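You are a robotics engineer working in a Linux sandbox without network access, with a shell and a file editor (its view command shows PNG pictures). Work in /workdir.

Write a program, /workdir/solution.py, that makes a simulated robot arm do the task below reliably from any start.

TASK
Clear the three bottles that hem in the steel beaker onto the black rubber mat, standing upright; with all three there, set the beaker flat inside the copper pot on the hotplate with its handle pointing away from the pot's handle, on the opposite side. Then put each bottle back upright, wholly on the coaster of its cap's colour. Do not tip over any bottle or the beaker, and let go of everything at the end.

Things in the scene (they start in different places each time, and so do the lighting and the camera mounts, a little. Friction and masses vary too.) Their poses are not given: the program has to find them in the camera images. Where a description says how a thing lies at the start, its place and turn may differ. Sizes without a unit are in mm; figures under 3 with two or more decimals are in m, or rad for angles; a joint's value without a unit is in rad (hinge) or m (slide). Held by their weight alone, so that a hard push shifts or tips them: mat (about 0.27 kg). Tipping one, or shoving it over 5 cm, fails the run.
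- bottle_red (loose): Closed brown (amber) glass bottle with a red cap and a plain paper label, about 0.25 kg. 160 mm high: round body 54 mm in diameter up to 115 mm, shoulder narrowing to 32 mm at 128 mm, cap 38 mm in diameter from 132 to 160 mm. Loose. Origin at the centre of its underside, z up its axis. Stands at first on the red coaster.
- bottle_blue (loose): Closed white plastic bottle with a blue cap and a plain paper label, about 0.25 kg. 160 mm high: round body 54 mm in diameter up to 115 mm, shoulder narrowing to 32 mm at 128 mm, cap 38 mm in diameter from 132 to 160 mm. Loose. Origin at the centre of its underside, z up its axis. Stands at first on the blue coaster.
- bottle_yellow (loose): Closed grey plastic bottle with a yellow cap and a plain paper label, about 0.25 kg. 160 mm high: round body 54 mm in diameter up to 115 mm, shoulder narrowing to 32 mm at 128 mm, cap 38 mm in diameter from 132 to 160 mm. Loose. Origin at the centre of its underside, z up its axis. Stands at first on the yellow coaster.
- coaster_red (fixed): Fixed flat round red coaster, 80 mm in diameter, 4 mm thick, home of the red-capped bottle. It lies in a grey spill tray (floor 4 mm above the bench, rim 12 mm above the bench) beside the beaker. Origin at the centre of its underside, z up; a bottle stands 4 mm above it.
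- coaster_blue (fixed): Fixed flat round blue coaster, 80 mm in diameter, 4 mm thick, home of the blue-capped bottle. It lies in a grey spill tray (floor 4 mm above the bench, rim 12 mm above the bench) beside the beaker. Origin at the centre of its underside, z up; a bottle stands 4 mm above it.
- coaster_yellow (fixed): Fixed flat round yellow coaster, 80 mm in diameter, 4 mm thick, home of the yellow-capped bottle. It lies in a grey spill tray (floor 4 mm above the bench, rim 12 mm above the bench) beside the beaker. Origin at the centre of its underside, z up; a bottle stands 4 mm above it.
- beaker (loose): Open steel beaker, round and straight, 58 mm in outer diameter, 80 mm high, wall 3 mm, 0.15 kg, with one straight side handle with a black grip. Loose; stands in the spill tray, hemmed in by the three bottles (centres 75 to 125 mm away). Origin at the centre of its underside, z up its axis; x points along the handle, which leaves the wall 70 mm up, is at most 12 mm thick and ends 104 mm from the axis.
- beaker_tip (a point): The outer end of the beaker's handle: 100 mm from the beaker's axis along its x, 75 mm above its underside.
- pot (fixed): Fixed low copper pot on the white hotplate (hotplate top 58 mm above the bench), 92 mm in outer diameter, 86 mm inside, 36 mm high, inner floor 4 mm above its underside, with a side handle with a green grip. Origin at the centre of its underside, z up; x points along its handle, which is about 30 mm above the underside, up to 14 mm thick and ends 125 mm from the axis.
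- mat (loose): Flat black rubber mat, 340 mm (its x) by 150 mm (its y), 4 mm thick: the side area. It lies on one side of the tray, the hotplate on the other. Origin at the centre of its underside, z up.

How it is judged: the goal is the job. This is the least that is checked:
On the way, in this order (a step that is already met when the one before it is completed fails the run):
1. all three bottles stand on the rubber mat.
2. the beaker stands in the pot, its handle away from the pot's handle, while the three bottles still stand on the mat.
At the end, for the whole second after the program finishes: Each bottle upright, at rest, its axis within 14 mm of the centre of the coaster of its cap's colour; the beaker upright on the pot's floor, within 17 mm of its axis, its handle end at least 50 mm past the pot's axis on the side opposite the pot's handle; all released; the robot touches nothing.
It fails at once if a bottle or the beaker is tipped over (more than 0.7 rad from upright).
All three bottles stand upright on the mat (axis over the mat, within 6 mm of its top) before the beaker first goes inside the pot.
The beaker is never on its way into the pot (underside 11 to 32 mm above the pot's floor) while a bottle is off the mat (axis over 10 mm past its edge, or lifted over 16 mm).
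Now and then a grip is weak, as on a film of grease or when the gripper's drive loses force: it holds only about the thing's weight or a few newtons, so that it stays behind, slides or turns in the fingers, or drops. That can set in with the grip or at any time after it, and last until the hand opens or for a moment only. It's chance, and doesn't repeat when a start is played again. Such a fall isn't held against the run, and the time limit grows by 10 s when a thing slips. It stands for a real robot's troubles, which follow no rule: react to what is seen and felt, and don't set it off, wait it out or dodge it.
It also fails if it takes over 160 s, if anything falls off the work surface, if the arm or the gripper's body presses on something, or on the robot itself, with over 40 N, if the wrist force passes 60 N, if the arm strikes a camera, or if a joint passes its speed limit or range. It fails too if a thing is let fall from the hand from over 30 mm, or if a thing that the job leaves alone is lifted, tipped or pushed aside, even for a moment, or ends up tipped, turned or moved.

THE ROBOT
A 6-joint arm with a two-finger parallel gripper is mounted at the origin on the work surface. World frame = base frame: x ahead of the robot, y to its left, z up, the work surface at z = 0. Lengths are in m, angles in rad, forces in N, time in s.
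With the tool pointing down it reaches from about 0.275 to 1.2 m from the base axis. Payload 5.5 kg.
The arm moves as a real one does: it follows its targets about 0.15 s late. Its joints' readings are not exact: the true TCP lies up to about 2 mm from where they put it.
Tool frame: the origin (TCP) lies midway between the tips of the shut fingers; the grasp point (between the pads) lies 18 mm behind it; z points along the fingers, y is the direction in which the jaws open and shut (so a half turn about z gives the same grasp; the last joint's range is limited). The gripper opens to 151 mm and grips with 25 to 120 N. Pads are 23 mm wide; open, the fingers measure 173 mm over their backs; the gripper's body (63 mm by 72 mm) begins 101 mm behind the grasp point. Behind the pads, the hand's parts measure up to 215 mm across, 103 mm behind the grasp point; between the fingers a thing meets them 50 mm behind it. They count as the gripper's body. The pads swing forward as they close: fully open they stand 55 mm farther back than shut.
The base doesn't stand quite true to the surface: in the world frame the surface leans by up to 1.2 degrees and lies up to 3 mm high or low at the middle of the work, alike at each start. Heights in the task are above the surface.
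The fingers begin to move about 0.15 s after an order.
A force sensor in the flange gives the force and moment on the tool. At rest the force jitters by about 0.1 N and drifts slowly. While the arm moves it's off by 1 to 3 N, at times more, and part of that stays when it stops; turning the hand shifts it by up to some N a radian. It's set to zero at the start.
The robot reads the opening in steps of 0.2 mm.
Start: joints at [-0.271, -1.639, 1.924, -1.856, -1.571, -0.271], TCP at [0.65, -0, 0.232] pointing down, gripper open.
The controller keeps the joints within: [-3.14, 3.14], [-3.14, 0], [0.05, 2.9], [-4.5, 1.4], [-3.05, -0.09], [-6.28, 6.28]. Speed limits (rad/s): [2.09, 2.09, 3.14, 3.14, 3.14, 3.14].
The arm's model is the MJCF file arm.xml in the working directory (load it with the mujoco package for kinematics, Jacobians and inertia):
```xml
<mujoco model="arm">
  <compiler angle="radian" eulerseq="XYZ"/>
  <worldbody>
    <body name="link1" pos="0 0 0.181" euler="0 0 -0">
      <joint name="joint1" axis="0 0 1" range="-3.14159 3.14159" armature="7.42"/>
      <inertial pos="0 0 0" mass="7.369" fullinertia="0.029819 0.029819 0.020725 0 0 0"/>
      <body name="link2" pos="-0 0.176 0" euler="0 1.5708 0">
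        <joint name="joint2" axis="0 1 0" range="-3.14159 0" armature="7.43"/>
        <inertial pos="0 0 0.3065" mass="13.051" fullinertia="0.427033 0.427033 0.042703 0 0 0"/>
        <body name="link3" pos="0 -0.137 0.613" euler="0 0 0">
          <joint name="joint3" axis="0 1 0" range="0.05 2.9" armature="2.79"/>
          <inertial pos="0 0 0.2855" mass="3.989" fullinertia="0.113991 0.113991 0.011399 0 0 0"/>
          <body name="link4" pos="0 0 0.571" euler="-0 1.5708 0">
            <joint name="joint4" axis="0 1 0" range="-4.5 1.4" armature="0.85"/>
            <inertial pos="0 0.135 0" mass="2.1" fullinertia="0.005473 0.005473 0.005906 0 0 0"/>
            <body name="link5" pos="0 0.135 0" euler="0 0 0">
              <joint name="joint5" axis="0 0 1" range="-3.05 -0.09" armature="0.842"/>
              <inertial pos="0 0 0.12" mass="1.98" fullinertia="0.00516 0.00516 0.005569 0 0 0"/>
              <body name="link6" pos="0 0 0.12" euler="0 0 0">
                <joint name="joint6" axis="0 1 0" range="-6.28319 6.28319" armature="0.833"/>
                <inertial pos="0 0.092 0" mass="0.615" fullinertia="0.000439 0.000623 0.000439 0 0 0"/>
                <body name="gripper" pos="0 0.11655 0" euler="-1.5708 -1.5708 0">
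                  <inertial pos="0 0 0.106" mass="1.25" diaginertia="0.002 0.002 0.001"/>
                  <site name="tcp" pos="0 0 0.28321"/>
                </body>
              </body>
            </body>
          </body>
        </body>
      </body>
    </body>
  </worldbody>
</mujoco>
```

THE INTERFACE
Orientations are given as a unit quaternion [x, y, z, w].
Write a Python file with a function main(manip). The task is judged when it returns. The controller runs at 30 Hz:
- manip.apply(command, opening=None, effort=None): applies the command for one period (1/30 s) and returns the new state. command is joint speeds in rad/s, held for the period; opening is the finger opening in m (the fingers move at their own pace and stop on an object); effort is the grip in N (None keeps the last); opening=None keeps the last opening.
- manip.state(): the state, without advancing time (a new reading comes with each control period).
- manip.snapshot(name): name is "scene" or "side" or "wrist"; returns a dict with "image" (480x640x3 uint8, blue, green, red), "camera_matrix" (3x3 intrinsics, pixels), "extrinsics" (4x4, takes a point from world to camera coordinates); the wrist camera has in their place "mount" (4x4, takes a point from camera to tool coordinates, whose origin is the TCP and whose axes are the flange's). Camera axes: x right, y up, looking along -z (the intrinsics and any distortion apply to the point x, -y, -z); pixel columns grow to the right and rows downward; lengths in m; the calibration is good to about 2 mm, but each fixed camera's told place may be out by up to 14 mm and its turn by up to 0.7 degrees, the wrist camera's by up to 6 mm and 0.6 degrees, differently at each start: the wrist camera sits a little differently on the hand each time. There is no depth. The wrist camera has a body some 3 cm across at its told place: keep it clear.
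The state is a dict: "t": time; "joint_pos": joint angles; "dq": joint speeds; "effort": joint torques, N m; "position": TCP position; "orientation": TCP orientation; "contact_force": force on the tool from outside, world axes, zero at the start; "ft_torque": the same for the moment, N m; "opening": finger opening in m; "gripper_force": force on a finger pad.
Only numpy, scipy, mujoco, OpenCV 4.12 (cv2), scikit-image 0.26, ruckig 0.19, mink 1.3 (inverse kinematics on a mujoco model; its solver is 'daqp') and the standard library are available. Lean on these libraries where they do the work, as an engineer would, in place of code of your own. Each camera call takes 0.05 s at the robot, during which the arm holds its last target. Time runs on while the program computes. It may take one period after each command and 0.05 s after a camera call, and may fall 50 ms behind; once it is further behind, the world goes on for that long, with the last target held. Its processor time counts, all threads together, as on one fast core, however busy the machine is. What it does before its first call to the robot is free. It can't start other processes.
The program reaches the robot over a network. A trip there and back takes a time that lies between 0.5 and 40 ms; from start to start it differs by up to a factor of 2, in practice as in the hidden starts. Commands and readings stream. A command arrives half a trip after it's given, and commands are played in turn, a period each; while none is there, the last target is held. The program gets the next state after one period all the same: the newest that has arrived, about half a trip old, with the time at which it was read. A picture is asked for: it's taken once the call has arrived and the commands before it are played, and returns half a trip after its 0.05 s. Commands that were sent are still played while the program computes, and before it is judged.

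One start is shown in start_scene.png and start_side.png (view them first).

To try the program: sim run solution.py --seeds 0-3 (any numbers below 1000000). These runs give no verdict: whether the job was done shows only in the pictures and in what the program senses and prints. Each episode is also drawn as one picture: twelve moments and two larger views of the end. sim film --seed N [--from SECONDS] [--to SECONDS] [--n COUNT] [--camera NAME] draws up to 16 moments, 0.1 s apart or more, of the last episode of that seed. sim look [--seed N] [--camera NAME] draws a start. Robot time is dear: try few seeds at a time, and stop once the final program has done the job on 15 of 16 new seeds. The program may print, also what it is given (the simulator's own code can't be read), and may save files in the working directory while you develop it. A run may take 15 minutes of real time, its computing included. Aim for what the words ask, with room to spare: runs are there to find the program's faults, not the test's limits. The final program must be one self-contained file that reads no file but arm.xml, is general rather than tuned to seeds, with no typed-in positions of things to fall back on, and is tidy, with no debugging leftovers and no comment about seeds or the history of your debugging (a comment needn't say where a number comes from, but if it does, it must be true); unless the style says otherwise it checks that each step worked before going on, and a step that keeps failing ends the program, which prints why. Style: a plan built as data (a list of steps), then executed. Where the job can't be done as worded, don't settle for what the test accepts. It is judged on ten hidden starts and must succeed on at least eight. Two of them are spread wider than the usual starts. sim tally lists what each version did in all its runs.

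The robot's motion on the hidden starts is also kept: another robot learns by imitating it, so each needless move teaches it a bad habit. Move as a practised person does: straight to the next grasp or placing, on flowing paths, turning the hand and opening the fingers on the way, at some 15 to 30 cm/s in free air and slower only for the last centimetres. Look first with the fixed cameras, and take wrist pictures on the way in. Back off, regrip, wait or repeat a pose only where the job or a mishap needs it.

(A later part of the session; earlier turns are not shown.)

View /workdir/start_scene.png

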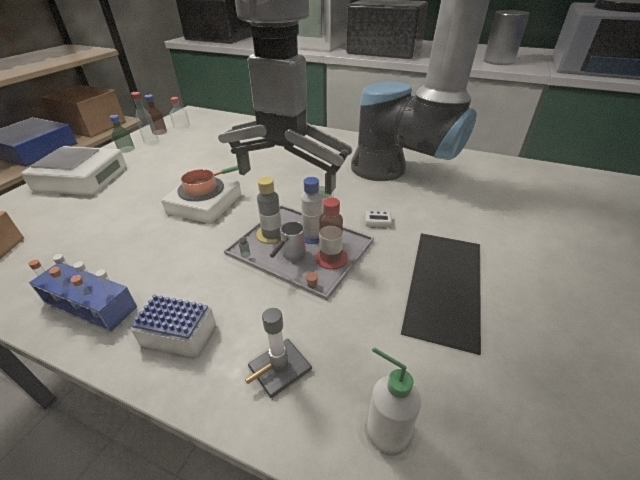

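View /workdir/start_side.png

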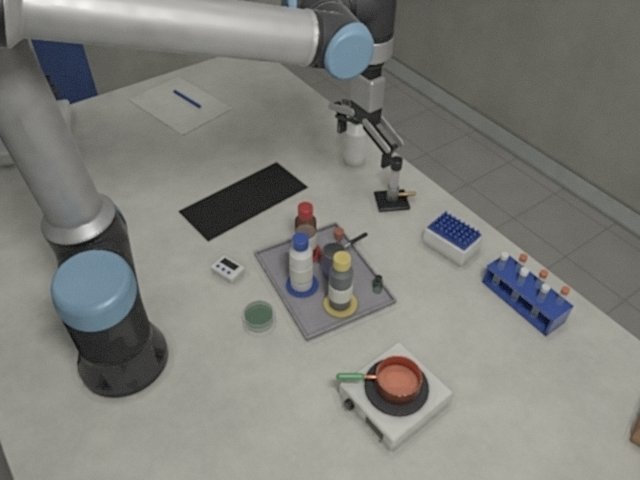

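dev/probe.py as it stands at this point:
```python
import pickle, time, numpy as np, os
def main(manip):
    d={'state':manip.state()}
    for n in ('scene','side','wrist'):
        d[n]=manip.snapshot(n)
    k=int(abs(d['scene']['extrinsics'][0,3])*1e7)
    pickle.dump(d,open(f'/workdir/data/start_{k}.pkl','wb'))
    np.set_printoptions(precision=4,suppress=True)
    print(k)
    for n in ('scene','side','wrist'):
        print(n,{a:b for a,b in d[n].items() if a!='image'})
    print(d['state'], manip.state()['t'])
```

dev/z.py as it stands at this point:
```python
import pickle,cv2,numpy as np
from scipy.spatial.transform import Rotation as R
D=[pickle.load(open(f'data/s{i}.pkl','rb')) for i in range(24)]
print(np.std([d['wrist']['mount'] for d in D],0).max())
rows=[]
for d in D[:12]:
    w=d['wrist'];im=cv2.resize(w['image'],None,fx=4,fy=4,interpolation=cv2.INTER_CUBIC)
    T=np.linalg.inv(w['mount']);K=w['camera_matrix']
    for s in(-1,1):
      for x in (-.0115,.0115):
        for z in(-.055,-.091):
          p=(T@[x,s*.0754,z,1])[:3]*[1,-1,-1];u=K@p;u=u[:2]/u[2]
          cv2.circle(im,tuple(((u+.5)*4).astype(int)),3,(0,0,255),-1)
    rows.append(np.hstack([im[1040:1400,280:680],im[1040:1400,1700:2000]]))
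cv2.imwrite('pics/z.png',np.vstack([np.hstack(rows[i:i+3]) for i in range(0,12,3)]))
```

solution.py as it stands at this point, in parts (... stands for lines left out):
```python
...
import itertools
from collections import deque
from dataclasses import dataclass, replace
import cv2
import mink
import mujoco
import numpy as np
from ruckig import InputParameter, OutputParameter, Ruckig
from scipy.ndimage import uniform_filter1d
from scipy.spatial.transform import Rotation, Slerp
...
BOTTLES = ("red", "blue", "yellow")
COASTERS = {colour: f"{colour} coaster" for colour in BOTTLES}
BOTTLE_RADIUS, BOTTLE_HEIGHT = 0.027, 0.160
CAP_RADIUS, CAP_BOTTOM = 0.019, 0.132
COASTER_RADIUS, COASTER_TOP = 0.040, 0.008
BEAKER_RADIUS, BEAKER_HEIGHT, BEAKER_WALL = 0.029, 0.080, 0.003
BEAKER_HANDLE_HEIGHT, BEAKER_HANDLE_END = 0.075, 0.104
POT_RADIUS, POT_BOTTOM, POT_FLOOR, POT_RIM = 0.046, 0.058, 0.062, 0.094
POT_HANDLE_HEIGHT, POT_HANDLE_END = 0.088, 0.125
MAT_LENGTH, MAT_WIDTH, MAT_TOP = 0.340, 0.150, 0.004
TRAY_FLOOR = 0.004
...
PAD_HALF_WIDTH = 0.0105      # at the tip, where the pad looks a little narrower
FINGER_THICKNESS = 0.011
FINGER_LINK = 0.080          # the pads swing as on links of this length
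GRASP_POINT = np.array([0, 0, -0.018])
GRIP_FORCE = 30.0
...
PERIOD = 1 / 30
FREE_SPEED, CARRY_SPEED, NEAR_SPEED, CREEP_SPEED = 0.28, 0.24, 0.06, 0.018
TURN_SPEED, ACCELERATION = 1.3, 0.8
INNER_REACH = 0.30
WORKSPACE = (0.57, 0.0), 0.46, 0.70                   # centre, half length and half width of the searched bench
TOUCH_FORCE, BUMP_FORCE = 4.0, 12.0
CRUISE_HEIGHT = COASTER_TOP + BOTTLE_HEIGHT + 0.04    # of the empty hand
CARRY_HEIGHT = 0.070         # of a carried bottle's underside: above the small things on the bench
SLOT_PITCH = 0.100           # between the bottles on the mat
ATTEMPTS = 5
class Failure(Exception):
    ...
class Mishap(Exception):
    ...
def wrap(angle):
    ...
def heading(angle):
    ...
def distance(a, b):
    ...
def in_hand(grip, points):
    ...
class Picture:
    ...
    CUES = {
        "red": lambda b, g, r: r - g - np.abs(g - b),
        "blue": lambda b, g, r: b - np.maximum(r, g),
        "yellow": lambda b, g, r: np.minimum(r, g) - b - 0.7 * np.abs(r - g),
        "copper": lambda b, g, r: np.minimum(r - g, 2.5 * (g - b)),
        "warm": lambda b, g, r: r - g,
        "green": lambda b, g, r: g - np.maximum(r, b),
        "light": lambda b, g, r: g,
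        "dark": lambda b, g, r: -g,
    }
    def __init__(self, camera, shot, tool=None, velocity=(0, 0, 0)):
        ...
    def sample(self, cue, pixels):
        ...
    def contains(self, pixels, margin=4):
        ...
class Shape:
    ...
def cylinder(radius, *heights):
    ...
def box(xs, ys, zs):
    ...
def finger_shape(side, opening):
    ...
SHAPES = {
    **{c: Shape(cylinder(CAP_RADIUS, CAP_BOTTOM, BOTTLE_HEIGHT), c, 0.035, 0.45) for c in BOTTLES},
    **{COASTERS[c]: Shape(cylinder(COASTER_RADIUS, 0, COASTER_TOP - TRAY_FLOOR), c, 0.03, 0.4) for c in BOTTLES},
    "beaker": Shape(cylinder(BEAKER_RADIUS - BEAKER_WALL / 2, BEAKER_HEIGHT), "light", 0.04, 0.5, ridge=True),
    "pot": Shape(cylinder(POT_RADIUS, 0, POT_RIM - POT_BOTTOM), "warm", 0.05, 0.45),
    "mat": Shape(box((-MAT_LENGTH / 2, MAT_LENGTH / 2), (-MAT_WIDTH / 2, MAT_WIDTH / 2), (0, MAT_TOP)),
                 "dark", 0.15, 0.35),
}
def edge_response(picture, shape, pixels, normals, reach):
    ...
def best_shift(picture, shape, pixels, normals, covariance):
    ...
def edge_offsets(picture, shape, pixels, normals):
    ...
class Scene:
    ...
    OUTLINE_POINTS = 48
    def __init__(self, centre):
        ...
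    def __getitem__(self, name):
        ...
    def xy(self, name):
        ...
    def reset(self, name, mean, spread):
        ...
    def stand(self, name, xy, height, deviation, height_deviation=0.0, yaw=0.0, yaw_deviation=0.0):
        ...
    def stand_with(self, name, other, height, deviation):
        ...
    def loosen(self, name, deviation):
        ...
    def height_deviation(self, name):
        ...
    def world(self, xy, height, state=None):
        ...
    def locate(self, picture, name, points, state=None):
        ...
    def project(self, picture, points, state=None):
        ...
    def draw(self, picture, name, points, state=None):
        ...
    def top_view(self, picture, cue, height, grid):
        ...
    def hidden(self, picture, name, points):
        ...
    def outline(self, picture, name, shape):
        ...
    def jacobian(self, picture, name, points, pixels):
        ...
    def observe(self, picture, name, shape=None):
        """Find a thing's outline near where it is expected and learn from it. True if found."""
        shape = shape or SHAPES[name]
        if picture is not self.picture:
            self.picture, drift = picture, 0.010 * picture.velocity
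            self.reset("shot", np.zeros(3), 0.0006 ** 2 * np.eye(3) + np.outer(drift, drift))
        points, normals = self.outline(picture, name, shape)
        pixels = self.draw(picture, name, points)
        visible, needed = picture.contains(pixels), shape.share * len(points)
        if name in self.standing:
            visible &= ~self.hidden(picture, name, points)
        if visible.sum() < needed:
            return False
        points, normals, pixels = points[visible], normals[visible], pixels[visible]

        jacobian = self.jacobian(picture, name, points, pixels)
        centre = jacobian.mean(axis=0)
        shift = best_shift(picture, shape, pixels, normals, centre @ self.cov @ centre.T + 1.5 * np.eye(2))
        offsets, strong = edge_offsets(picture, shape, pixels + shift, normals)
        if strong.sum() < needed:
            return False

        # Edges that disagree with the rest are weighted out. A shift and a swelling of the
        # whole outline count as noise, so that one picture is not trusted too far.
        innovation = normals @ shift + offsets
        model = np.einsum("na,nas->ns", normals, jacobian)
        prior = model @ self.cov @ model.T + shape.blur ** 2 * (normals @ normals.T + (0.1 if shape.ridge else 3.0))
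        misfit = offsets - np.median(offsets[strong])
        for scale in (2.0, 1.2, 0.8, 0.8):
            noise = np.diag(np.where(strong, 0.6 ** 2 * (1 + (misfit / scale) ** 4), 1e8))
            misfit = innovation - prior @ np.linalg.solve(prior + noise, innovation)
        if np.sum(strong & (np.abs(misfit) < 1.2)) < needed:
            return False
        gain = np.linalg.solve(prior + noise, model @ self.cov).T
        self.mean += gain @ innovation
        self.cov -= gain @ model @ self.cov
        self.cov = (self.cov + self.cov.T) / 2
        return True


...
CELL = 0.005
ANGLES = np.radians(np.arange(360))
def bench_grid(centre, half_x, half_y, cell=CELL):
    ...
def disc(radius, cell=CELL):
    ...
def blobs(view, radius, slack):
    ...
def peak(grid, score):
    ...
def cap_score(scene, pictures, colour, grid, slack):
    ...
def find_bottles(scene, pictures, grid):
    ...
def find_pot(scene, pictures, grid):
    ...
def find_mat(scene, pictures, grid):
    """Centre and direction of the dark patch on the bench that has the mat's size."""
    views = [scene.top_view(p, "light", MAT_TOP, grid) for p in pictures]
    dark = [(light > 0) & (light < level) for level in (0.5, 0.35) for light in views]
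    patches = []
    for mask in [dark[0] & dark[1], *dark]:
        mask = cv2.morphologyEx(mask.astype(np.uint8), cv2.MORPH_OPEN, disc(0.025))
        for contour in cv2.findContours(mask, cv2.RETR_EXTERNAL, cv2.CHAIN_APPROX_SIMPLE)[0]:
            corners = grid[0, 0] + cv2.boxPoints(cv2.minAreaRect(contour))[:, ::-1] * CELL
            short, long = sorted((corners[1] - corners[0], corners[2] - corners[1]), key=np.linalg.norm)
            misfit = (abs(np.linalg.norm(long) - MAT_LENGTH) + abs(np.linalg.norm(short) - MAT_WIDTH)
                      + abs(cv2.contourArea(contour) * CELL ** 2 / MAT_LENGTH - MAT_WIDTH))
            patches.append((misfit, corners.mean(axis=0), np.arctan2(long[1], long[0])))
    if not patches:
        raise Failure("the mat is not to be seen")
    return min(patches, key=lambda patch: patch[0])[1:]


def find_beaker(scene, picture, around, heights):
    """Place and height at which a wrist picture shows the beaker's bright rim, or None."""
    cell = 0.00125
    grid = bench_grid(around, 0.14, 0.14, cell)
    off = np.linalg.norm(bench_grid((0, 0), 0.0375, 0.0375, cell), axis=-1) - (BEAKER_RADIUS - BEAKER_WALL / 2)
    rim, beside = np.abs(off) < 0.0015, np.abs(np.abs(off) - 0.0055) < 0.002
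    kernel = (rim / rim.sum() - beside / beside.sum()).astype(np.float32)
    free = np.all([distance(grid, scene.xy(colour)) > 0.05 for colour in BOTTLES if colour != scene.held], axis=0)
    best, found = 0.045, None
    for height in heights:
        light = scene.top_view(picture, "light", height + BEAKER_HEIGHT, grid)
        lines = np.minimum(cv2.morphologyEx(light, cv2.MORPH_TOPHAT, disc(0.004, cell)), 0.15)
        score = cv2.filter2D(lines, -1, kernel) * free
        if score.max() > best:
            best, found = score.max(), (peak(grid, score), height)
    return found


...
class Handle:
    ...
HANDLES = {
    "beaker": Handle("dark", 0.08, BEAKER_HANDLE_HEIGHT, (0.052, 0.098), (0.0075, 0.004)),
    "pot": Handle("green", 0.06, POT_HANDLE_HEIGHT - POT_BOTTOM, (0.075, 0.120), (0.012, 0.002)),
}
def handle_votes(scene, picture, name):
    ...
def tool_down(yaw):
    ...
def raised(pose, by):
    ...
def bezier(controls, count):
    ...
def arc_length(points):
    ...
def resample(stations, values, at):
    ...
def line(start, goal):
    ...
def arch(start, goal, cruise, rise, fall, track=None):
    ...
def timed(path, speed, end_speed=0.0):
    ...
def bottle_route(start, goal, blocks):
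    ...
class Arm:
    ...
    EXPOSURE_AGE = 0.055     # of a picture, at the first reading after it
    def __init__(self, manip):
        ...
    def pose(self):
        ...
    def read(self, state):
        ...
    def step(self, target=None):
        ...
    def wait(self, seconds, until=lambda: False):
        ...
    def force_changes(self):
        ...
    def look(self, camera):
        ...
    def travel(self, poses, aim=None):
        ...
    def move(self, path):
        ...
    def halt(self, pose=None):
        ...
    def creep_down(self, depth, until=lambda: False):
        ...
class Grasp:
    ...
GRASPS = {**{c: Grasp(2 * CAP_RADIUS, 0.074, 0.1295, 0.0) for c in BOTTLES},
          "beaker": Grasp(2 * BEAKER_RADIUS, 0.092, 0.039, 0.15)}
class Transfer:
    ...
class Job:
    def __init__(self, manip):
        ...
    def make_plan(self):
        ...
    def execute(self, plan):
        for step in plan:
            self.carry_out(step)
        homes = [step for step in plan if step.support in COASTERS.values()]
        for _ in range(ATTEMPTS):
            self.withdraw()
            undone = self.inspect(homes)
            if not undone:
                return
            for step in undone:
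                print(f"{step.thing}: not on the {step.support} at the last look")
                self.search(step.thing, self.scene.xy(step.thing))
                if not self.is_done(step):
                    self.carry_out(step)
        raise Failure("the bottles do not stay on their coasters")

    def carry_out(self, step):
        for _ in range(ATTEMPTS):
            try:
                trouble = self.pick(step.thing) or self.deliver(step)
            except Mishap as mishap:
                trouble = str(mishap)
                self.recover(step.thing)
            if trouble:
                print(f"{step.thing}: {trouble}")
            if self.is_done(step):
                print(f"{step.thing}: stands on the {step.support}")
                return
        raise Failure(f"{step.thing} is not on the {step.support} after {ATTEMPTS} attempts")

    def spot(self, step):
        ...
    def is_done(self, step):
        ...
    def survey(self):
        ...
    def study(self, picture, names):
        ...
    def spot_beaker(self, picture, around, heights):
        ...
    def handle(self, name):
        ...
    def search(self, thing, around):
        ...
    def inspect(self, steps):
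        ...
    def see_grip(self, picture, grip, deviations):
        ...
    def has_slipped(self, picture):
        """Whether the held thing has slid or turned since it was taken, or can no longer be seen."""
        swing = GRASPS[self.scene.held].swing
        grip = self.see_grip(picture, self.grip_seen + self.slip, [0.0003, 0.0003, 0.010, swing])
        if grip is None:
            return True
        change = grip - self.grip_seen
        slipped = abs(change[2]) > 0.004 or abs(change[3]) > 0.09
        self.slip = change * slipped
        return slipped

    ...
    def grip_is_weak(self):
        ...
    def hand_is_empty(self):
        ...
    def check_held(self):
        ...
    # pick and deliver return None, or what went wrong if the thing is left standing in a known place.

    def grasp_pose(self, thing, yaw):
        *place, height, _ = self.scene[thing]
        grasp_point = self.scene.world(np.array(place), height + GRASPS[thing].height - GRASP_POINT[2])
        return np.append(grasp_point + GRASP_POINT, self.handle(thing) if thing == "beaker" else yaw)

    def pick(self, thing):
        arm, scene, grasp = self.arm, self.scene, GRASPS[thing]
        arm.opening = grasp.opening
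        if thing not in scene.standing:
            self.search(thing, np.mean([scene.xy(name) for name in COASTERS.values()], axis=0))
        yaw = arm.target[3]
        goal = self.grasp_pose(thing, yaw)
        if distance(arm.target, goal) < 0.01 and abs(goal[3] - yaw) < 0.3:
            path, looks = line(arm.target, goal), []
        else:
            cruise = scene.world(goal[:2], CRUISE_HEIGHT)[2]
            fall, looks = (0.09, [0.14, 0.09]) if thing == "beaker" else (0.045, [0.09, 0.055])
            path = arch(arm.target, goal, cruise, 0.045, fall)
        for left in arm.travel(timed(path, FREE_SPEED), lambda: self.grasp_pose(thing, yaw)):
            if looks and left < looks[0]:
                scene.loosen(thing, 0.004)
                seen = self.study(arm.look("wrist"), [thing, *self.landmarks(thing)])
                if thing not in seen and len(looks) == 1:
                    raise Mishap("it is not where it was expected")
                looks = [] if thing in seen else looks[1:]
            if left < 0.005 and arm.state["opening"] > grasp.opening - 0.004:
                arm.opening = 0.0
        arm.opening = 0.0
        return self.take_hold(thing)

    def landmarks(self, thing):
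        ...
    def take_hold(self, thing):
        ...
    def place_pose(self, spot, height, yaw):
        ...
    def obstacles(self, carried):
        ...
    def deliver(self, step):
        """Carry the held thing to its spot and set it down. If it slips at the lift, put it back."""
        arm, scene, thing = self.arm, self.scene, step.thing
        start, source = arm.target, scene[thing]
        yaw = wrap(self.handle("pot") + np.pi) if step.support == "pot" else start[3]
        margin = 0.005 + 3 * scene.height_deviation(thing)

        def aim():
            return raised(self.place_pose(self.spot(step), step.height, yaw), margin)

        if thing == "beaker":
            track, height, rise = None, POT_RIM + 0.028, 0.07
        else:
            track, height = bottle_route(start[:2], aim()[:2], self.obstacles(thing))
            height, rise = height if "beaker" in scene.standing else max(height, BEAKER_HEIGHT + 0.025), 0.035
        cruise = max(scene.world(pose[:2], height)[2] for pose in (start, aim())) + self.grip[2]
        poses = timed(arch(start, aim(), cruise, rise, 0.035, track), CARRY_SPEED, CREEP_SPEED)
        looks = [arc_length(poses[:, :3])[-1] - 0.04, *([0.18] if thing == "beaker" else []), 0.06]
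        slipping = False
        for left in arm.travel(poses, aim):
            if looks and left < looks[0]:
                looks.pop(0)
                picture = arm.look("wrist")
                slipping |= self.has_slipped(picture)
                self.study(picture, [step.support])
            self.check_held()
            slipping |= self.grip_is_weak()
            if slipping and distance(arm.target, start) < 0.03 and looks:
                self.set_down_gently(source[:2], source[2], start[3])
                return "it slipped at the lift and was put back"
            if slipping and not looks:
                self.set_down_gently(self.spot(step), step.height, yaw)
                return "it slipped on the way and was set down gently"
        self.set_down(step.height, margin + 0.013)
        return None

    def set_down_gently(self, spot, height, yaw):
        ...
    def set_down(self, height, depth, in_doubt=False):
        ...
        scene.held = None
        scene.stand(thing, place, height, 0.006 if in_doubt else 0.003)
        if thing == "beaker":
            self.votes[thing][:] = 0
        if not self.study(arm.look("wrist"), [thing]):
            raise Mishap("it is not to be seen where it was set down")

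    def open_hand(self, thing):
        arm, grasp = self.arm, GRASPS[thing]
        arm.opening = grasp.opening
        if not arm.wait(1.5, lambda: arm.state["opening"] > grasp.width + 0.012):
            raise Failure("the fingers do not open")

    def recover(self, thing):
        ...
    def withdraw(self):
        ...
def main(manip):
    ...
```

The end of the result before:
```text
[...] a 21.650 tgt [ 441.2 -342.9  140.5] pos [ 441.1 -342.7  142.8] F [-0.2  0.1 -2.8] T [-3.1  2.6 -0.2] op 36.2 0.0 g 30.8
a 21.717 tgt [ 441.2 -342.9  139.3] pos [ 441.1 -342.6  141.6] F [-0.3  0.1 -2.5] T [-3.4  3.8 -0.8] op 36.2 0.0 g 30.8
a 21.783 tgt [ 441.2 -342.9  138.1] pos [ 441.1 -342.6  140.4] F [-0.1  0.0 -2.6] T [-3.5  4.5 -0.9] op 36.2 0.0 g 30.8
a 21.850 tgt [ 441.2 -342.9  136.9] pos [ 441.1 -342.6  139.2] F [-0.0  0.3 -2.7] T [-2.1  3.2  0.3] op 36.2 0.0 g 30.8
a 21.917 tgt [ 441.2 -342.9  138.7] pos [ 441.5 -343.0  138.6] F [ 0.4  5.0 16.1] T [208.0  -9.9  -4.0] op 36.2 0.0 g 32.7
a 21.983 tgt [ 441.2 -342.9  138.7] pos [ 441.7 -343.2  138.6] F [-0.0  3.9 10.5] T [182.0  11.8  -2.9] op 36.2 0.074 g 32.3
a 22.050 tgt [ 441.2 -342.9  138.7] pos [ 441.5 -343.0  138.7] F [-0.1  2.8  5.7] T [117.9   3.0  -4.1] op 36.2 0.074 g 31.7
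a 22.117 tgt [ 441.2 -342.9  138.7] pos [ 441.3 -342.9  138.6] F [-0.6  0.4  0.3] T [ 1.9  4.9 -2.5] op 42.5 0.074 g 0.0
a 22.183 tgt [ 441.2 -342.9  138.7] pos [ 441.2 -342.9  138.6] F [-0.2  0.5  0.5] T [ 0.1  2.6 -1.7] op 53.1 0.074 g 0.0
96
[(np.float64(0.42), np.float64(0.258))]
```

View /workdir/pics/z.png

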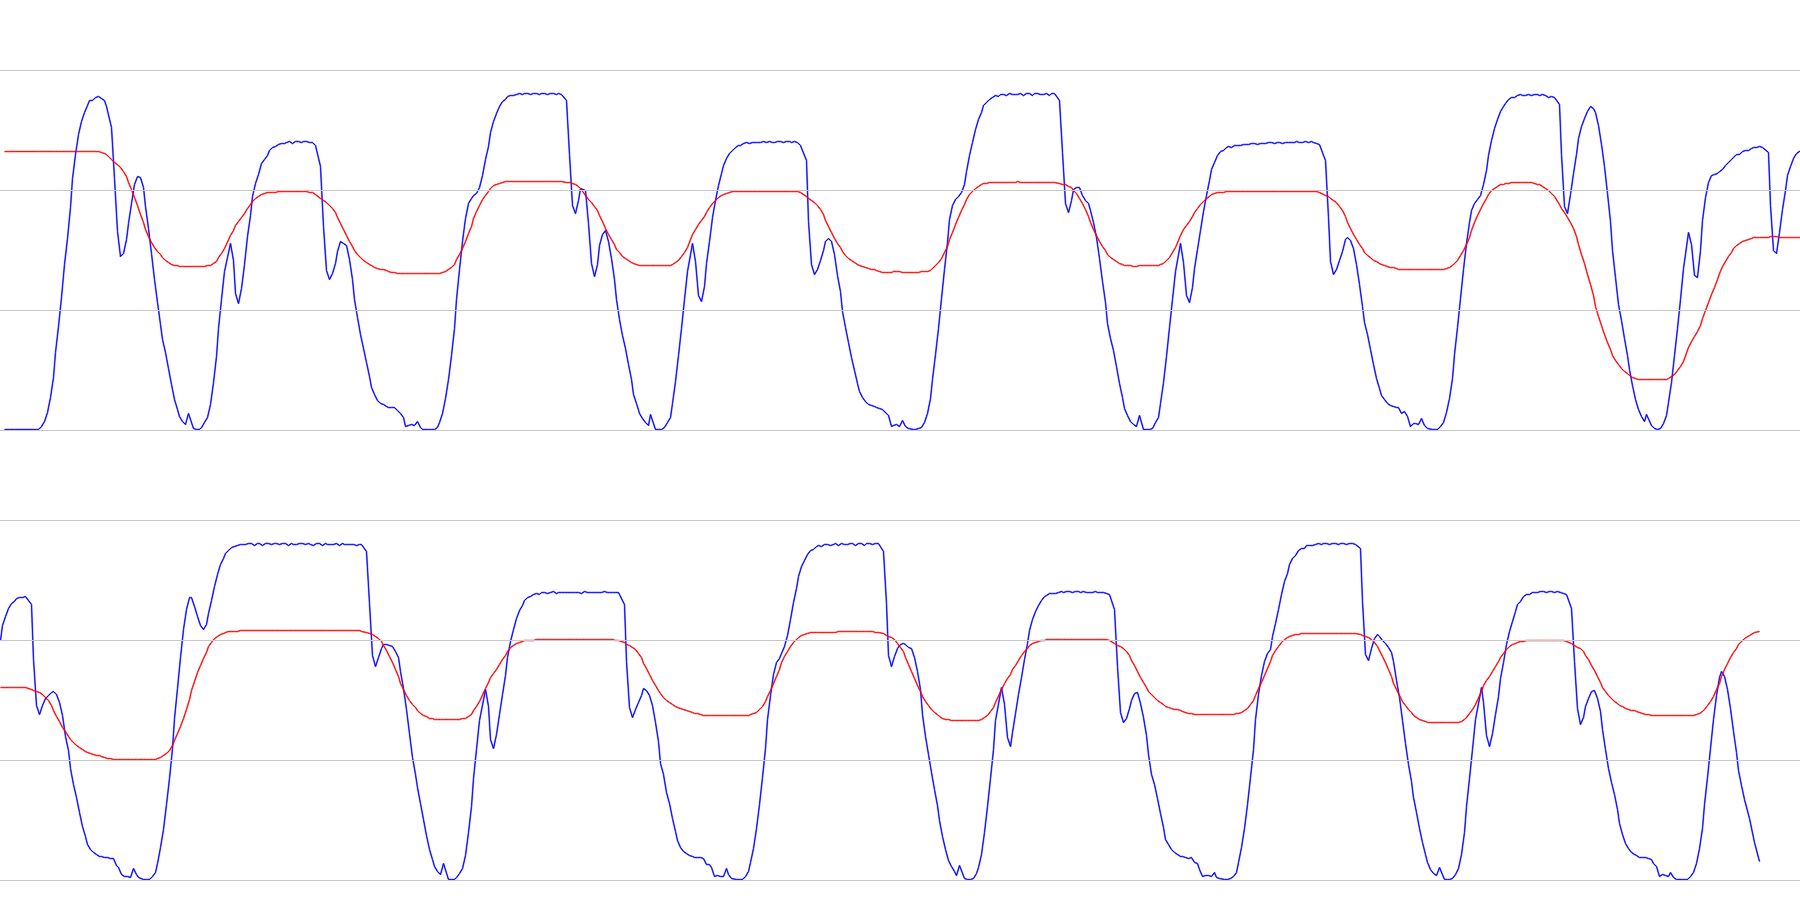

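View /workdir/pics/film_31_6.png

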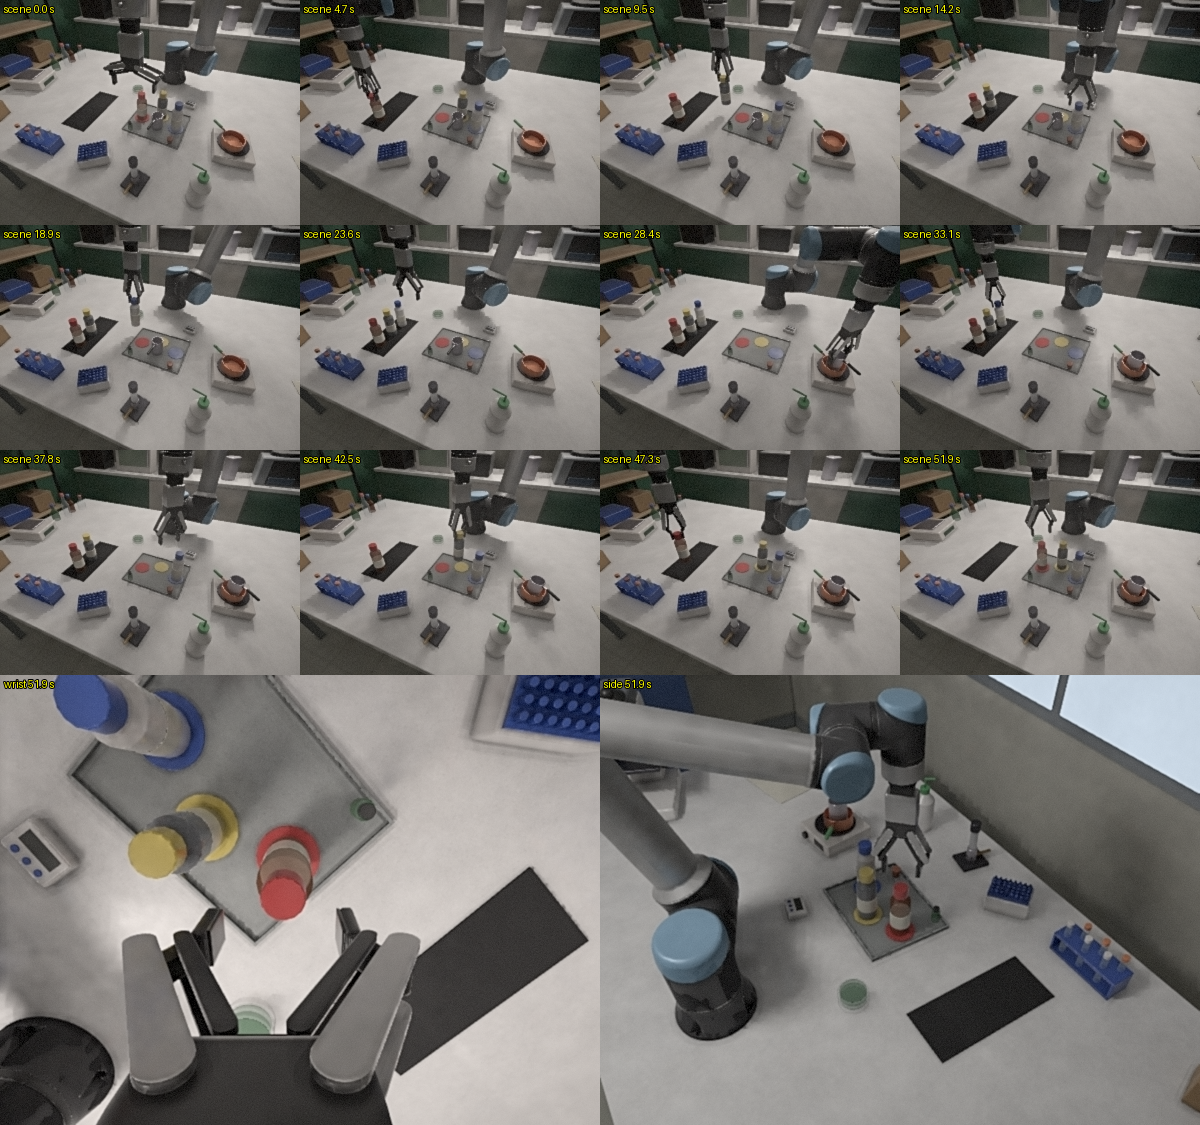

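```bash
cd /workdir; python - <<'E'
s=open('solution.py').read()
def rep(a,b):
    global s
    assert s.count(a)==1,(s.count(a),a)
    s=s.replace(a,b)
rep("for level in (0.5, 0.35)","for level in (0.5, 0.35, 0.65)")
rep('''        """Whether the held thing has slid or turned since it was taken, or can no longer be seen."""
''','''        """Whether the held thing has slid or turned since it was taken; None if it cannot be seen."""
''')
rep('''        if grip is None:
            return True
''','''        if grip is None:
            return None
''')
rep("slipped = abs(change[2]) > 0.004 or abs(change[3]) > 0.09","slipped = bool(abs(change[2]) > 0.004 or abs(change[3]) > 0.09)")
a=s.index("        slipping = False\n");b=s.index("    def open_hand")
s=s[:a]+'''        slipping = unseen = False
        for left in arm.travel(poses, aim):
            if looks and left < looks[0]:
                looks.pop(0)
                picture = arm.look("wrist")
                slipped = self.has_slipped(picture)
                slipping, unseen = slipping or slipped, slipped is None
                self.study(picture, [step.support])
            self.check_held()
            slipping = slipping or self.grip_is_weak()
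            if slipping and looks and distance(arm.target, start) < 0.03:
                self.set_down_gently(source[:2], source[2], start[3])
                return "it slipped at the lift and was put back"
            if (slipping or unseen) and not looks:
                self.set_down_gently(self.spot(step), step.height, yaw)
                return "the grip was in doubt, so it was set down gently"
        touched = arm.creep_down(2 * margin + 0.002, self.hand_is_empty)
        self.let_go(step.height, in_doubt=not touched)
        return None

    def set_down_gently(self, spot, height, yaw):
        """Set down a thing whose hang is in doubt: look again, and feel for the surface from higher up."""
        arm = self.arm
        arm.halt()
        arm.wait(0.1)
        margin = 0.030 if self.has_slipped(arm.look("wrist")) is None else 0.015
        self.check_held()
        touchdown = self.place_pose(spot, height, yaw)
        gap = arm.target[2] - touchdown[2]
        if gap > 0.003 or distance(arm.target, touchdown) > 0.005:
            above = raised(touchdown, np.clip(gap, 0, margin))
            for _ in arm.travel(timed(arch(arm.target, above, above[2], 0.0, 0.02), 2 * NEAR_SPEED)):
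                self.check_held()
            arm.wait(0.1)
            arm.creep_down(above[2] - touchdown[2] + 0.006, self.hand_is_empty)
        self.let_go(height, in_doubt=True)

    def let_go(self, height, in_doubt):
        """Release the thing on a surface of this height, and see where it stands."""
        arm, scene, thing = self.arm, self.scene, self.scene.held
        self.check_held()
        pose = arm.pose()
        place = pose[:2] + (tool_down(pose[3]) @ in_hand(self.grip + self.slip, np.zeros(3)))[:2]
        self.open_hand(thing)
        arm.wait(0.3 if in_doubt else 0.0)
        scene.held = None
        scene.stand(thing, place, height, 0.006 if in_doubt else 0.003)
        if thing == "beaker":
            self.votes[thing][:] = 0
        if not self.study(arm.look("wrist"), [thing]):
            raise Mishap("it is not to be seen where it was set down")

'''+s[b:]
rep('''        for _ in range(ATTEMPTS):
            try:
                trouble = self.pick(step.thing) or self.deliver(step)
            except Mishap as mishap:
                trouble = str(mishap)
                self.recover(step.thing)
            if trouble:
                print(f"{step.thing}: {trouble}")
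''','''        just_found = False
        for _ in range(ATTEMPTS):
            try:
                trouble = self.pick(step.thing, just_found) or self.deliver(step)
                just_found = False
                if trouble:
                    print(f"{step.thing}: {trouble}")
            except Mishap as mishap:
                print(f"{step.thing}: {mishap}")
                self.recover(step.thing)
                just_found = True
''')
rep('''    def pick(self, thing):
''','''    def pick(self, thing, just_found):
        """Reach for a thing, correcting the aim from a wrist picture on the way in, and grip it."""
''')
rep("if thing not in seen and len(looks) == 1:","if thing not in seen and len(looks) == 1 and not just_found:")
open('solution.py','w').write(s)
E
sim run dev/probe.py --seeds 100-147 > dev/probe.log; python - <<'E'
import re,os
for i,k in enumerate(re.findall(r'printed:\n\s+(\d+)',open('/workdir/dev/probe.log').read())): os.rename(f'/workdir/data/start_{k}.pkl',f'/workdir/data/s{24+i}.pkl')
E
cat > dev/t3.py <<'E'
import pickle,sys,time
src=open('solution.py').read()
src=src.replace("        if np.sum(strong & (np.abs(misfit) < 1.2)) < needed:","        SH.append((picture.camera,name,np.sum(strong & (np.abs(misfit) < 1.2))/48))\n        if np.sum(strong & (np.abs(misfit) < 1.2)) < needed:")
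src=src.replace("        if score.max() > best:","        BK.append((score.max(),(score*(distance(grid,peak(grid,score))>.02)).max()))\n        if score.max() > best:")
SH=[];BK=[];exec(src)
np.set_printoptions(precision=2,suppress=True,linewidth=200)
class M:
    def __init__(s,d): s.d=d
    def state(s): return s.d['state']
    def snapshot(s,n): return s.d[n]
out=[]
for i in range(72):
    d=pickle.load(open(f'data/s{i}.pkl','rb'));SH.clear();BK.clear();j=Job(M(d))
    try: j.survey()
    except Failure as e: print(i,'F',e);continue
    sc=j.scene;D={(c,n):v for c,n,v in SH};r=[]
    print(i,*[n[:3]+':'+','.join('%2.0f'%(99*D.get((c,n),0)) for c in('side','scene','wrist')) for n in('mat','pot',*BOTTLES)],'bk%2.0f'%(99*D.get(('wrist','beaker'),0)),np.array(BK[0]),'hand',[round(v*99) for c,n,v in SH if n=='hand'].__str__(),'ph %.1f'%j.votes['pot'].max(),np.round(sc['bench']*1e3),end=' ')
    print('bk',np.round(sc.xy('beaker')*1e3) if 'beaker' in sc.standing else None,'pot',np.round(sc.xy('pot')*1e3),'mat',np.round(sc.xy('mat')*1e3),end=' ')
    for st in j.make_plan()[:3]:
        a=sc.xy(st.thing);b=j.spot(st);t,h=bottle_route(a,b,j.obstacles(st.thing));r+=[int(h*1e3)];sc.stand(st.thing,b,.004,0)
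    print(r)
E
OMP_NUM_THREADS=1 python dev/t3.py
```

```text
0 mat:87,99,50 pot:87,97, 0 red:99,99, 0 blu:93,99, 0 yel:99,99,47 bk99 [0.13 0.03] hand [31, 52] ph 1.8 [ -3. -19.   2.] bk [538.  52.] pot [ 554. -433.] mat [443. 346.] [70, 70, 70]
1 mat:99,89,68 pot:99,99, 0 red:99,99, 0 blu:99,99, 0 yel:99,99,58 bk99 [0.14 0.03] hand [58, 58] ph 1.5 [ -3. -13.   2.] bk [565.   4.] pot [442. 316.] mat [ 427. -352.] [70, 70, 70]
2 mat:93,85,35 pot:87,99, 0 red:99,99,95 blu:95,99, 0 yel:93,99, 0 bk99 [0.13 0.03] hand [33, 33] ph 1.4 [ -2. -12.   4.] bk [ 588. -157.] pot [480. 215.] mat [ 416. -440.] [70, 70, 70]
3 mat:89,99,64 pot:85,95,99 red:97,99,50 blu:99,80, 0 yel:99,99,39 bk95 [0.1  0.03] hand [47, 56] ph 2.9 [ -3. -14.  -4.] bk [557.  21.] pot [ 573. -278.] mat [564. 307.] [70, 70, 70]
4 mat:91,95,37 pot:82,97, 0 red:99,99, 0 blu:97,99, 0 yel:95,99, 0 bk99 [0.13 0.03] hand [43, 47] ph 1.7 [ -3. -16.  -2.] bk [531.  25.] pot [ 447. -444.] mat [540. 352.] [70, 70, 70]
5 mat:99,87,66 pot:99,91,39 red:97,99, 0 blu:97,99,54 yel:91,80, 0 bk89 [0.09 0.03] hand [50, 47] ph 1.5 [ -3. -16.   3.] bk [596.  -7.] pot [630. 284.] mat [ 480. -311.] [70, 70, 70]
6 mat:99,99,47 pot:89,97, 0 red:99,99,43 blu:99,99, 0 yel:93,99, 0 bk95 [0.13 0.03] hand [58, 56] ph 1.7 [ -2. -12.   1.] bk [538.  60.] pot [561. 408.] mat [ 538. -344.] [70, 70, 70]
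7 mat:99,99,35 pot:91,97,41 red:99,99, 0 blu:99,99, 0 yel:99,99, 0 bk97 [0.1  0.03] hand [50, 47] ph 1.6 [ -3. -16.   0.] bk [511. -38.] pot [533. 350.] mat [ 516. -423.] [70, 70, 70]
8 mat:99,99,54 pot:68,93, 0 red:99,99, 0 blu:99,80, 0 yel:99,97, 0 bk99 [0.13 0.03] hand [56, 47] ph 1.3 [ -4. -17.  -8.] bk [528. -41.] pot [ 538. -384.] mat [458. 321.] [70, 70, 70]
9 mat:99,89,56 pot:89,99, 0 red:99,99,85 blu:87,99,85 yel:99,95,99 bk99 [0.12 0.03] hand [52, 54] ph 1.6 [ -5. -12.   3.] bk [601.  25.] pot [568. 378.] mat [ 400. -267.] [70, 70, 70]
10 mat:99,97,66 pot:91,93, 0 red:93,99,76 blu:97,99,58 yel:99,99,80 bk99 [0.12 0.03] hand [50, 50] ph 1.5 [ -5. -14.   5.] bk [621. -28.] pot [421. 364.] mat [ 417. -384.] [70, 70, 70]
11 mat:99,97,31 pot:87,97, 0 red:97,99,66 blu:99,99, 0 yel:99,72, 0 bk99 [0.13 0.03] hand [58, 56] ph 1.8 [ -4. -19.  -5.] bk [532. -61.] pot [ 564. -438.] mat [438. 414.] [70, 70, 70]
12 mat:99,89,52 pot:91,99, 0 red:93,99, 0 blu:99,99,95 yel:97,99, 0 bk99 [0.13 0.02] hand [56, 41] ph 1.7 [ -4. -10.  -3.] bk [608. -63.] pot [555. 399.] mat [ 472. -396.] [70, 70, 70]
13 mat:91,99,41 pot:85,99, 0 red:99,99, 0 blu:99,99, 0 yel:99,99, 0 bk99 [0.1  0.04] hand [50, 45] ph 1.7 [ -3. -13.  -8.] bk [538.  27.] pot [ 479. -223.] mat [511. 340.] [70, 70, 70]
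14 mat:99,89, 0 pot:99,82, 0 red:99,99,95 blu:99,99,50 yel:99,99,99 bk95 [0.07 0.02] hand [56, 43] ph 1.7 [ -5. -12.   2.] bk [ 603. -104.] pot [440. 326.] mat [ 476. -423.] [70, 70, 70]
15 mat:99,99, 0 pot:87,99,50 red:99,99, 0 blu:99,99, 0 yel:99,99,70 bk99 [0.12 0.06] hand [47, 39] ph 1.4 [ -3. -18.  -2.] bk [542. -27.] pot [ 374. -359.] mat [456. 363.] [70, 70, 70]
16 mat:99,95,41 pot:99,99, 0 red:91,99, 0 blu:99,97, 0 yel:99,95, 0 bk93 [0.12 0.03] hand [37, 50] ph 1.6 [ -4. -11.   1.] bk [ 530. -112.] pot [511. 229.] mat [ 570. -377.] [70, 70, 70]
17 mat:95,99,60 pot:87,95, 0 red:91,99,80 blu:99,99,45 yel:91,99, 0 bk99 [0.09 0.03] hand [45, 45] ph 1.9 [ -2. -14.  -7.] bk [623. -11.] pot [ 525. -335.] mat [476. 302.] [70, 70, 70]
18 mat:99,99,85 pot:99,97, 0 red:99,99,62 blu:99,99,99 yel:97,99,97 bk99 [0.11 0.03] hand [52, 45] ph 1.6 [ -0. -10.   3.] bk [616. 110.] pot [379. 349.] mat [ 610. -229.] [70, 70, 70]
19 mat:97,97,35 pot:99,97, 0 red:99,99, 0 blu:99,99,56 yel:97,95, 0 bk99 [0.09 0.04] hand [56, 58] ph 1.4 [ -4. -13.  -0.] bk [531.  36.] pot [595. 391.] mat [ 504. -443.] [70, 70, 70]
20 mat:91,99, 0 pot:95,93,45 red:99,97, 0 blu:99,95, 0 yel:87,99, 0 bk99 [0.12 0.03] hand [54, 54] ph 1.8 [ -2. -13.  -3.] bk [552.  54.] pot [ 472. -348.] mat [517. 369.] [70, 70, 70]
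21 mat:99,99,50 pot:99,99, 0 red:91,99, 0 blu:74,99, 0 yel:97,93, 0 bk93 [0.09 0.04] hand [50, 43] ph 1.5 [ -3. -13.   1.] bk [547.  66.] pot [577. 382.] mat [ 402. -284.] [70, 70, 70]
22 mat:93,93,35 pot:68,99,78 red:99,99,93 blu:99,99,82 yel:97,97,45 bk93 [0.11 0.03] hand [52, 35] ph 2.4 [ -5. -16.   2.] bk [614. -65.] pot [599. 239.] mat [ 457. -430.] [70, 70, 70]
23 mat:99,99,58 pot:99,99, 0 red:99,99, 0 blu:91,99, 0 yel:99,99, 0 bk95 [0.08 0.03] hand [52, 52] ph 1.5 [ -4. -14.   2.] bk [524. 118.] pot [524. 407.] mat [ 588. -348.] [70, 70, 70]
24 mat:91,93,58 pot:87,95, 0 red:99,99,60 blu:99,99, 0 yel:99,99, 0 bk99 [0.13 0.04] hand [52, 50] ph 1.7 [ -4. -16.  -5.] bk [567.  21.] pot [ 511. -287.] mat [608. 314.] [70, 70, 70]
25 mat:97,99,43 pot:93,99, 0 red:99,99,91 blu:99,99,74 yel:99,97,87 bk99 [0.12 0.03] hand [50, 43] ph 1.4 [ -5. -16.  -9.] bk [624. -11.] pot [ 475. -291.] mat [402. 351.] [70, 70, 70]
26 mat:99,97,72 pot:95,99, 0 red:99,99, 0 blu:97,99, 0 yel:99,99,74 bk91 [0.08 0.03] hand [47, 47] ph 1.4 [ -4. -14.  -0.] bk [609.  88.] pot [598. 394.] mat [ 492. -354.] [70, 70, 70]
27 mat:99,82, 0 pot:95,97, 0 red:99,99,56 blu:99,99,70 yel:99,99, 0 bk76 [0.09 0.03] hand [58, 52] ph 1.6 [ -4. -14.   1.] bk [ 563. -140.] pot [496. 438.] mat [ 501. -427.] [70, 70, 70]
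28 mat:91,95,43 pot:93,95, 0 red:99,99,80 blu:99,97,78 yel:99,99,95 bk99 [0.13 0.03] hand [50, 50] ph 1.7 [ -5. -15.  -8.] bk [601.  -4.] pot [ 610. -333.] mat [537. 345.] [70, 70, 70]
29 mat:99,99,37 pot:99,99, 0 red:99,89,58 blu:89,99, 0 yel:97,99, 0 bk85 [0.09 0.02] hand [54, 54] ph 1.7 [ -4. -14.   2.] bk [523. -80.] pot [375. 384.] mat [ 541. -406.] [70, 70, 70]
30 mat:99,99, 0 pot:97,87, 0 red:99,99, 0 blu:87,99,89 yel:97,97, 0 bk99 [0.12 0.03] hand [56, 39] ph 1.6 [ -4. -11.  -2.] bk [590. -49.] pot [616. 348.] mat [ 512. -422.] [70, 70, 70]
31 mat:95,99, 0 pot:82,97, 0 red:99,99,56 blu:95,99,89 yel:99,99,50 bk89 [0.09 0.04] hand [50, 52] ph 1.6 [ -4. -17.  -4.] bk [607.  99.] pot [ 582. -422.] mat [479. 416.] [70, 70, 70]
32 mat:99,95, 0 pot:80,97, 0 red:97,99, 0 blu:91,99, 0 yel:99,99,97 bk99 [0.1  0.02] hand [58, 37] ph 1.8 [ -4. -17.  -3.] bk [582. -75.] pot [ 572. -384.] mat [452. 441.] [70, 70, 70]
33 mat:99,99,62 pot:85,91, 0 red:99,97, 0 blu:99,99, 0 yel:99,87, 0 bk99 [0.11 0.03] hand [43, 50] ph 1.5 [ -4. -10.   1.] bk [537. 119.] pot [487. 425.] mat [ 519. -296.] [70, 70, 70]
34 mat:99,99, 0 pot:82,91, 0 red:99,99, 0 blu:99,99, 0 yel:95,99,99 bk97 [0.1  0.04] hand [56, 45] ph 0.9 [ -3. -12.  -6.] bk [558. -56.] pot [ 399. -326.] mat [436. 454.] [70, 70, 70]
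35 mat:99,99,62 pot:99,99, 0 red:99,99,78 blu:99,99,78 yel:99,93,54 bk99 [0.11 0.04] hand [54, 50] ph 1.5 [ -5. -10.  -0.] bk [577.   4.] pot [395. 285.] mat [ 431. -338.] [70, 70, 70]
36 mat:99,99,56 pot:99,97, 0 red:99,85, 0 blu:99,99, 0 yel:99,99,68 bk99 [0.09 0.03] hand [52, 52] ph 1.6 [ -4. -14.  -0.] bk [583. -16.] pot [472. 358.] mat [ 478. -374.] [70, 70, 70]
37 mat:99,80,56 pot:99,97, 0 red:99,99, 0 blu:99,99,80 yel:99,99, 0 bk99 [0.13 0.05] hand [50, 50] ph 1.3 [ -3. -14.  -0.] bk [566. -48.] pot [511. 298.] mat [ 523. -327.] [70, 70, 70]
38 mat:99,99,64 pot:82,99, 0 red:99,99,50 blu:99,99, 0 yel:99,99, 0 bk99 [0.11 0.03] hand [45, 41] ph 1.4 [ -3. -16.  -2.] bk [557. -55.] pot [ 402. -424.] mat [489. 300.] [70, 70, 70]
39 mat:97,97,54 pot:64,97,56 red:97,99, 0 blu:99,99, 0 yel:99,99, 0 bk95 [0.07 0.03] hand [41, 43] ph 2.3 [ -5. -10.  -1.] bk [519. -37.] pot [ 391. -376.] mat [457. 325.] [70, 70, 70]
40 mat:99,97,74 pot:95,99, 0 red:99,99, 0 blu:99,99, 0 yel:99,99,45 bk70 [0.1  0.04] hand [58, 41] ph 1.6 [-2. -8. -3.] bk [506. 140.] pot [557. 410.] mat [ 567. -239.] [70, 70, 70]
41 mat:95,93,41 pot:91,97, 0 red:93,99,47 blu:93,99, 0 yel:99,99, 0 bk95 [0.1  0.03] hand [52, 45] ph 1.7 [ -4. -18.   5.] bk [544. -40.] pot [429. 305.] mat [ 595. -408.] [70, 70, 70]
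42 mat:99,97,52 pot:91,99, 0 red:99,99, 0 blu:99,99, 0 yel:95,99, 0 bk99 [0.11 0.04] hand [54, 45] ph 1.6 [ -3. -15.   1.] bk [520. -53.] pot [414. 374.] mat [ 486. -398.] [70, 70, 70]
43 mat:99,97,47 pot:93,97,56 red:99,99,95 blu:99,99,93 yel:97,97,50 bk99 [0.13 0.03] hand [50, 47] ph 1.7 [ -4. -16.   0.] bk [620. -39.] pot [ 512. -286.] mat [454. 324.] [70, 70, 70]
44 mat:99,87, 0 pot:89,99, 0 red:99,99,58 blu:99,99, 0 yel:99,95, 0 bk47 [0.05 0.03] hand [52, 25] ph 1.7 [-4. -8.  0.] bk [ 519. -154.] pot [438. 250.] mat [ 491. -444.] [70, 70, 70]
45 mat:91,99,33 pot:74,97, 0 red:97,99, 0 blu:95,99, 0 yel:99,99,54 bk99 [0.11 0.03] hand [52, 56] ph 1.8 [ -3. -12.  -2.] bk [544.  90.] pot [ 518. -416.] mat [456. 400.] [70, 70, 70]
46 mat:91,95,78 pot:82,95, 0 red:91,99,76 blu:95,99,82 yel:95,99,76 bk99 [0.12 0.03] hand [29, 47] ph 1.8 [ -6. -13.  -2.] bk [593.  30.] pot [ 522. -341.] mat [582. 293.] [70, 70, 70]
47 mat:99,99,33 pot:74,99, 0 red:99,99, 0 blu:85,99, 0 yel:97,93,68 bk68 [0.07 0.03] hand [50, 33] ph 1.6 [ -3. -14.  -1.] bk [ 557. -156.] pot [ 425. -438.] mat [432. 403.] [70, 70, 70]
48 mat:99,99,37 pot:95,93, 0 red:99,99, 0 blu:99,99,52 yel:99,99, 0 bk93 [0.1  0.04] hand [45, 50] ph 1.6 [ -4. -11.   4.] bk [555. -24.] pot [475. 316.] mat [ 473. -432.] [70, 70, 70]
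49 mat:99,99,45 pot:93,85, 0 red:93,99, 0 blu:95,99,93 yel:99,99, 0 bk99 [0.12 0.03] hand [52, 43] ph 1.6 [ -0. -13.  -1.] bk [618. -50.] pot [509. 252.] mat [ 588. -367.] [70, 70, 70]
50 mat:99,93,50 pot:99,99, 0 red:99,99,99 blu:99,99,41 yel:99,99, 0 bk99 [0.1  0.04] hand [50, 47] ph 1.5 [ -4. -10.  -0.] bk [595. -31.] pot [466. 393.] mat [ 539. -384.] [70, 70, 70]
51 mat:97,87,52 pot:99,93, 0 red:99,99, 0 blu:99,99, 0 yel:99,99,87 bk99 [0.09 0.03] hand [56, 45] ph 1.8 [ -5. -16.   4.] bk [566. -76.] pot [483. 234.] mat [ 567. -365.] [70, 70, 70]
52 mat:87,99, 0 pot:89,99, 0 red:99,95,72 blu:99,93, 0 yel:99,99, 0 bk99 [0.12 0.03] hand [56, 54] ph 1.6 [ -4. -13.  -1.] bk [556. 102.] pot [ 512. -396.] mat [449. 426.] [70, 70, 70]
53 mat:99,87,39 pot:89,95, 0 red:99,99,66 blu:97,99, 0 yel:99,99,66 bk99 [0.13 0.03] hand [56, 45] ph 1.6 [ -5. -18.  -1.] bk [ 584. -107.] pot [ 413. -409.] mat [606. 372.] [70, 70, 70]
54 mat:85,89, 0 pot:95,99, 0 red:91,99,68 blu:80,87, 0 yel:99,99, 0 bk82 [0.09 0.03] hand [43, 52] ph 1.6 [ -4. -15.   5.] bk [ 567. -139.] pot [458. 253.] mat [ 411. -440.] [70, 70, 70]
55 mat:99,95,56 pot:99,97, 0 red:99,80, 0 blu:99,95, 0 yel:99,99, 0 bk99 [0.11 0.03] hand [60, 47] ph 1.4 [ -3. -12.   3.] bk [511. 108.] pot [554. 437.] mat [ 432. -252.] [70, 70, 70]
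56 mat:99,80,70 pot:93,99,50 red:93,99,89 blu:82,99,50 yel:99,99,68 bk99 [0.13 0.03] hand [50, 47] ph 2.5 [ -5. -18.   3.] bk [602. -34.] pot [610. 325.] mat [ 560. -309.] [70, 70, 70]
57 mat:99,99,62 pot:95,97, 0 red:99,99,93 blu:97,99,54 yel:99,99,72 bk97 [0.11 0.06] hand [54, 58] ph 1.4 [ -5. -11.   3.] bk [620.  85.] pot [465. 426.] mat [ 460. -297.] [70, 70, 70]
58 mat:97,74, 0 pot:85,99, 0 red:99,99, 0 blu:99,99, 0 yel:99,99,60 bk87 [0.08 0.03] hand [60, 33] ph 1.4 [ -3. -26.   1.] bk [ 531. -102.] pot [ 502. -416.] mat [594. 395.] [70, 70, 70]
59 mat:99,87,68 pot:99,85, 0 red:97,99,45 blu:95,99,87 yel:99,99,72 bk93 [0.11 0.03] hand [54, 47] ph 1.4 [ -4. -16.   4.] bk [619. -21.] pot [513. 389.] mat [ 493. -333.] [70, 70, 70]
60 mat:99,74, 0 pot:82,99, 0 red:99,99,95 blu:99,99,52 yel:99,99, 0 bk89 [0.09 0.02] hand [60, 37] ph 1.4 [ -4. -21.  -2.] bk [613. -83.] pot [ 589. -370.] mat [592. 397.] [70, 70, 70]
61 mat:99,99,62 pot:50,97, 0 red:93,99, 0 blu:91,99, 0 yel:99,99,60 bk89 [0.08 0.04] hand [41, 43] ph 1.7 [  0. -17.  -3.] bk [ 531. -109.] pot [ 402. -405.] mat [454. 277.] [70, 70, 70]
62 mat:97,99,45 pot:70,99, 0 red:97,99,56 blu:99,99,91 yel:91,99,64 bk99 [0.08 0.03] hand [54, 43] ph 1.6 [ -5. -12.   1.] bk [634. -16.] pot [ 388. -448.] mat [455. 334.] [70, 70, 70]
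63 mat:95,99,35 pot:99,99, 0 red:99,99, 0 blu:91,87, 0 yel:99,99,99 bk99 [0.1  0.03] hand [58, 56] ph 1.6 [ -3. -18.  -3.] bk [560.   3.] pot [517. 337.] mat [ 545. -444.] [70, 70, 70]
64 mat:97,99, 0 pot:80,97,60 red:99,99,97 blu:95,99, 0 yel:91,99,43 bk99 [0.12 0.04] hand [50, 58] ph 1.7 [ -4. -18.  -3.] bk [598.  87.] pot [ 532. -294.] mat [491. 437.] [70, 70, 70]
65 mat:99,85,64 pot:93,99, 0 red:99,99, 0 blu:95,99, 0 yel:99,99,45 bk99 [0.13 0.04] hand [54, 43] ph 1.6 [ -3. -19.   4.] bk [542.  83.] pot [526. 395.] mat [ 435. -213.] [70, 70, 70]
66 mat:89,99,66 pot:56,99, 0 red:97,99, 0 blu:99,99,76 yel:97,99,72 bk91 [0.1  0.04] hand [41, 54] ph 1.6 [ -6. -18.  -4.] bk [587.  -5.] pot [ 493. -347.] mat [493. 267.] [70, 70, 70]
67 mat:99,99,33 pot:97,99, 0 red:99,99, 0 blu:99,99, 0 yel:99,99,47 bk99 [0.13 0.03] hand [54, 45] ph 1.8 [ -4. -11.  -3.] bk [548. -58.] pot [526. 340.] mat [ 504. -455.] [70, 70, 70]
68 mat:99,91,64 pot:95,99, 0 red:97,99, 0 blu:99,99, 0 yel:99,99, 0 bk97 [0.11 0.02] hand [50, 41] ph 1.4 [-3. -8.  1.] bk [573.  67.] pot [501. 423.] mat [ 430. -237.] [70, 70, 70]
69 mat:99,82,56 pot:97,95,72 red:91,99,52 blu:91,80, 0 yel:99,99, 0 bk99 [0.13 0.03] hand [56, 45] ph 1.5 [ -4. -14.   1.] bk [545. -25.] pot [599. 279.] mat [ 425. -327.] [70, 70, 70]
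70 mat:99,99,31 pot:87,99, 0 red:99,99,68 blu:95,99,95 yel:89,97,50 bk95 [0.1  0.03] hand [52, 60] ph 1.6 [ -5. -17.  -2.] bk [575.  -9.] pot [ 452. -294.] mat [499. 406.] [70, 70, 70]
71 mat:99,99, 0 pot:72,99,41 red:99,99,47 blu:99,99,41 yel:99,99,97 bk99 [0.13 0.03] hand [56, 31] ph 1.8 [ -4. -10.  -5.] bk [608. -40.] pot [ 562. -347.] mat [512. 429.] [70, 70, 70]
```

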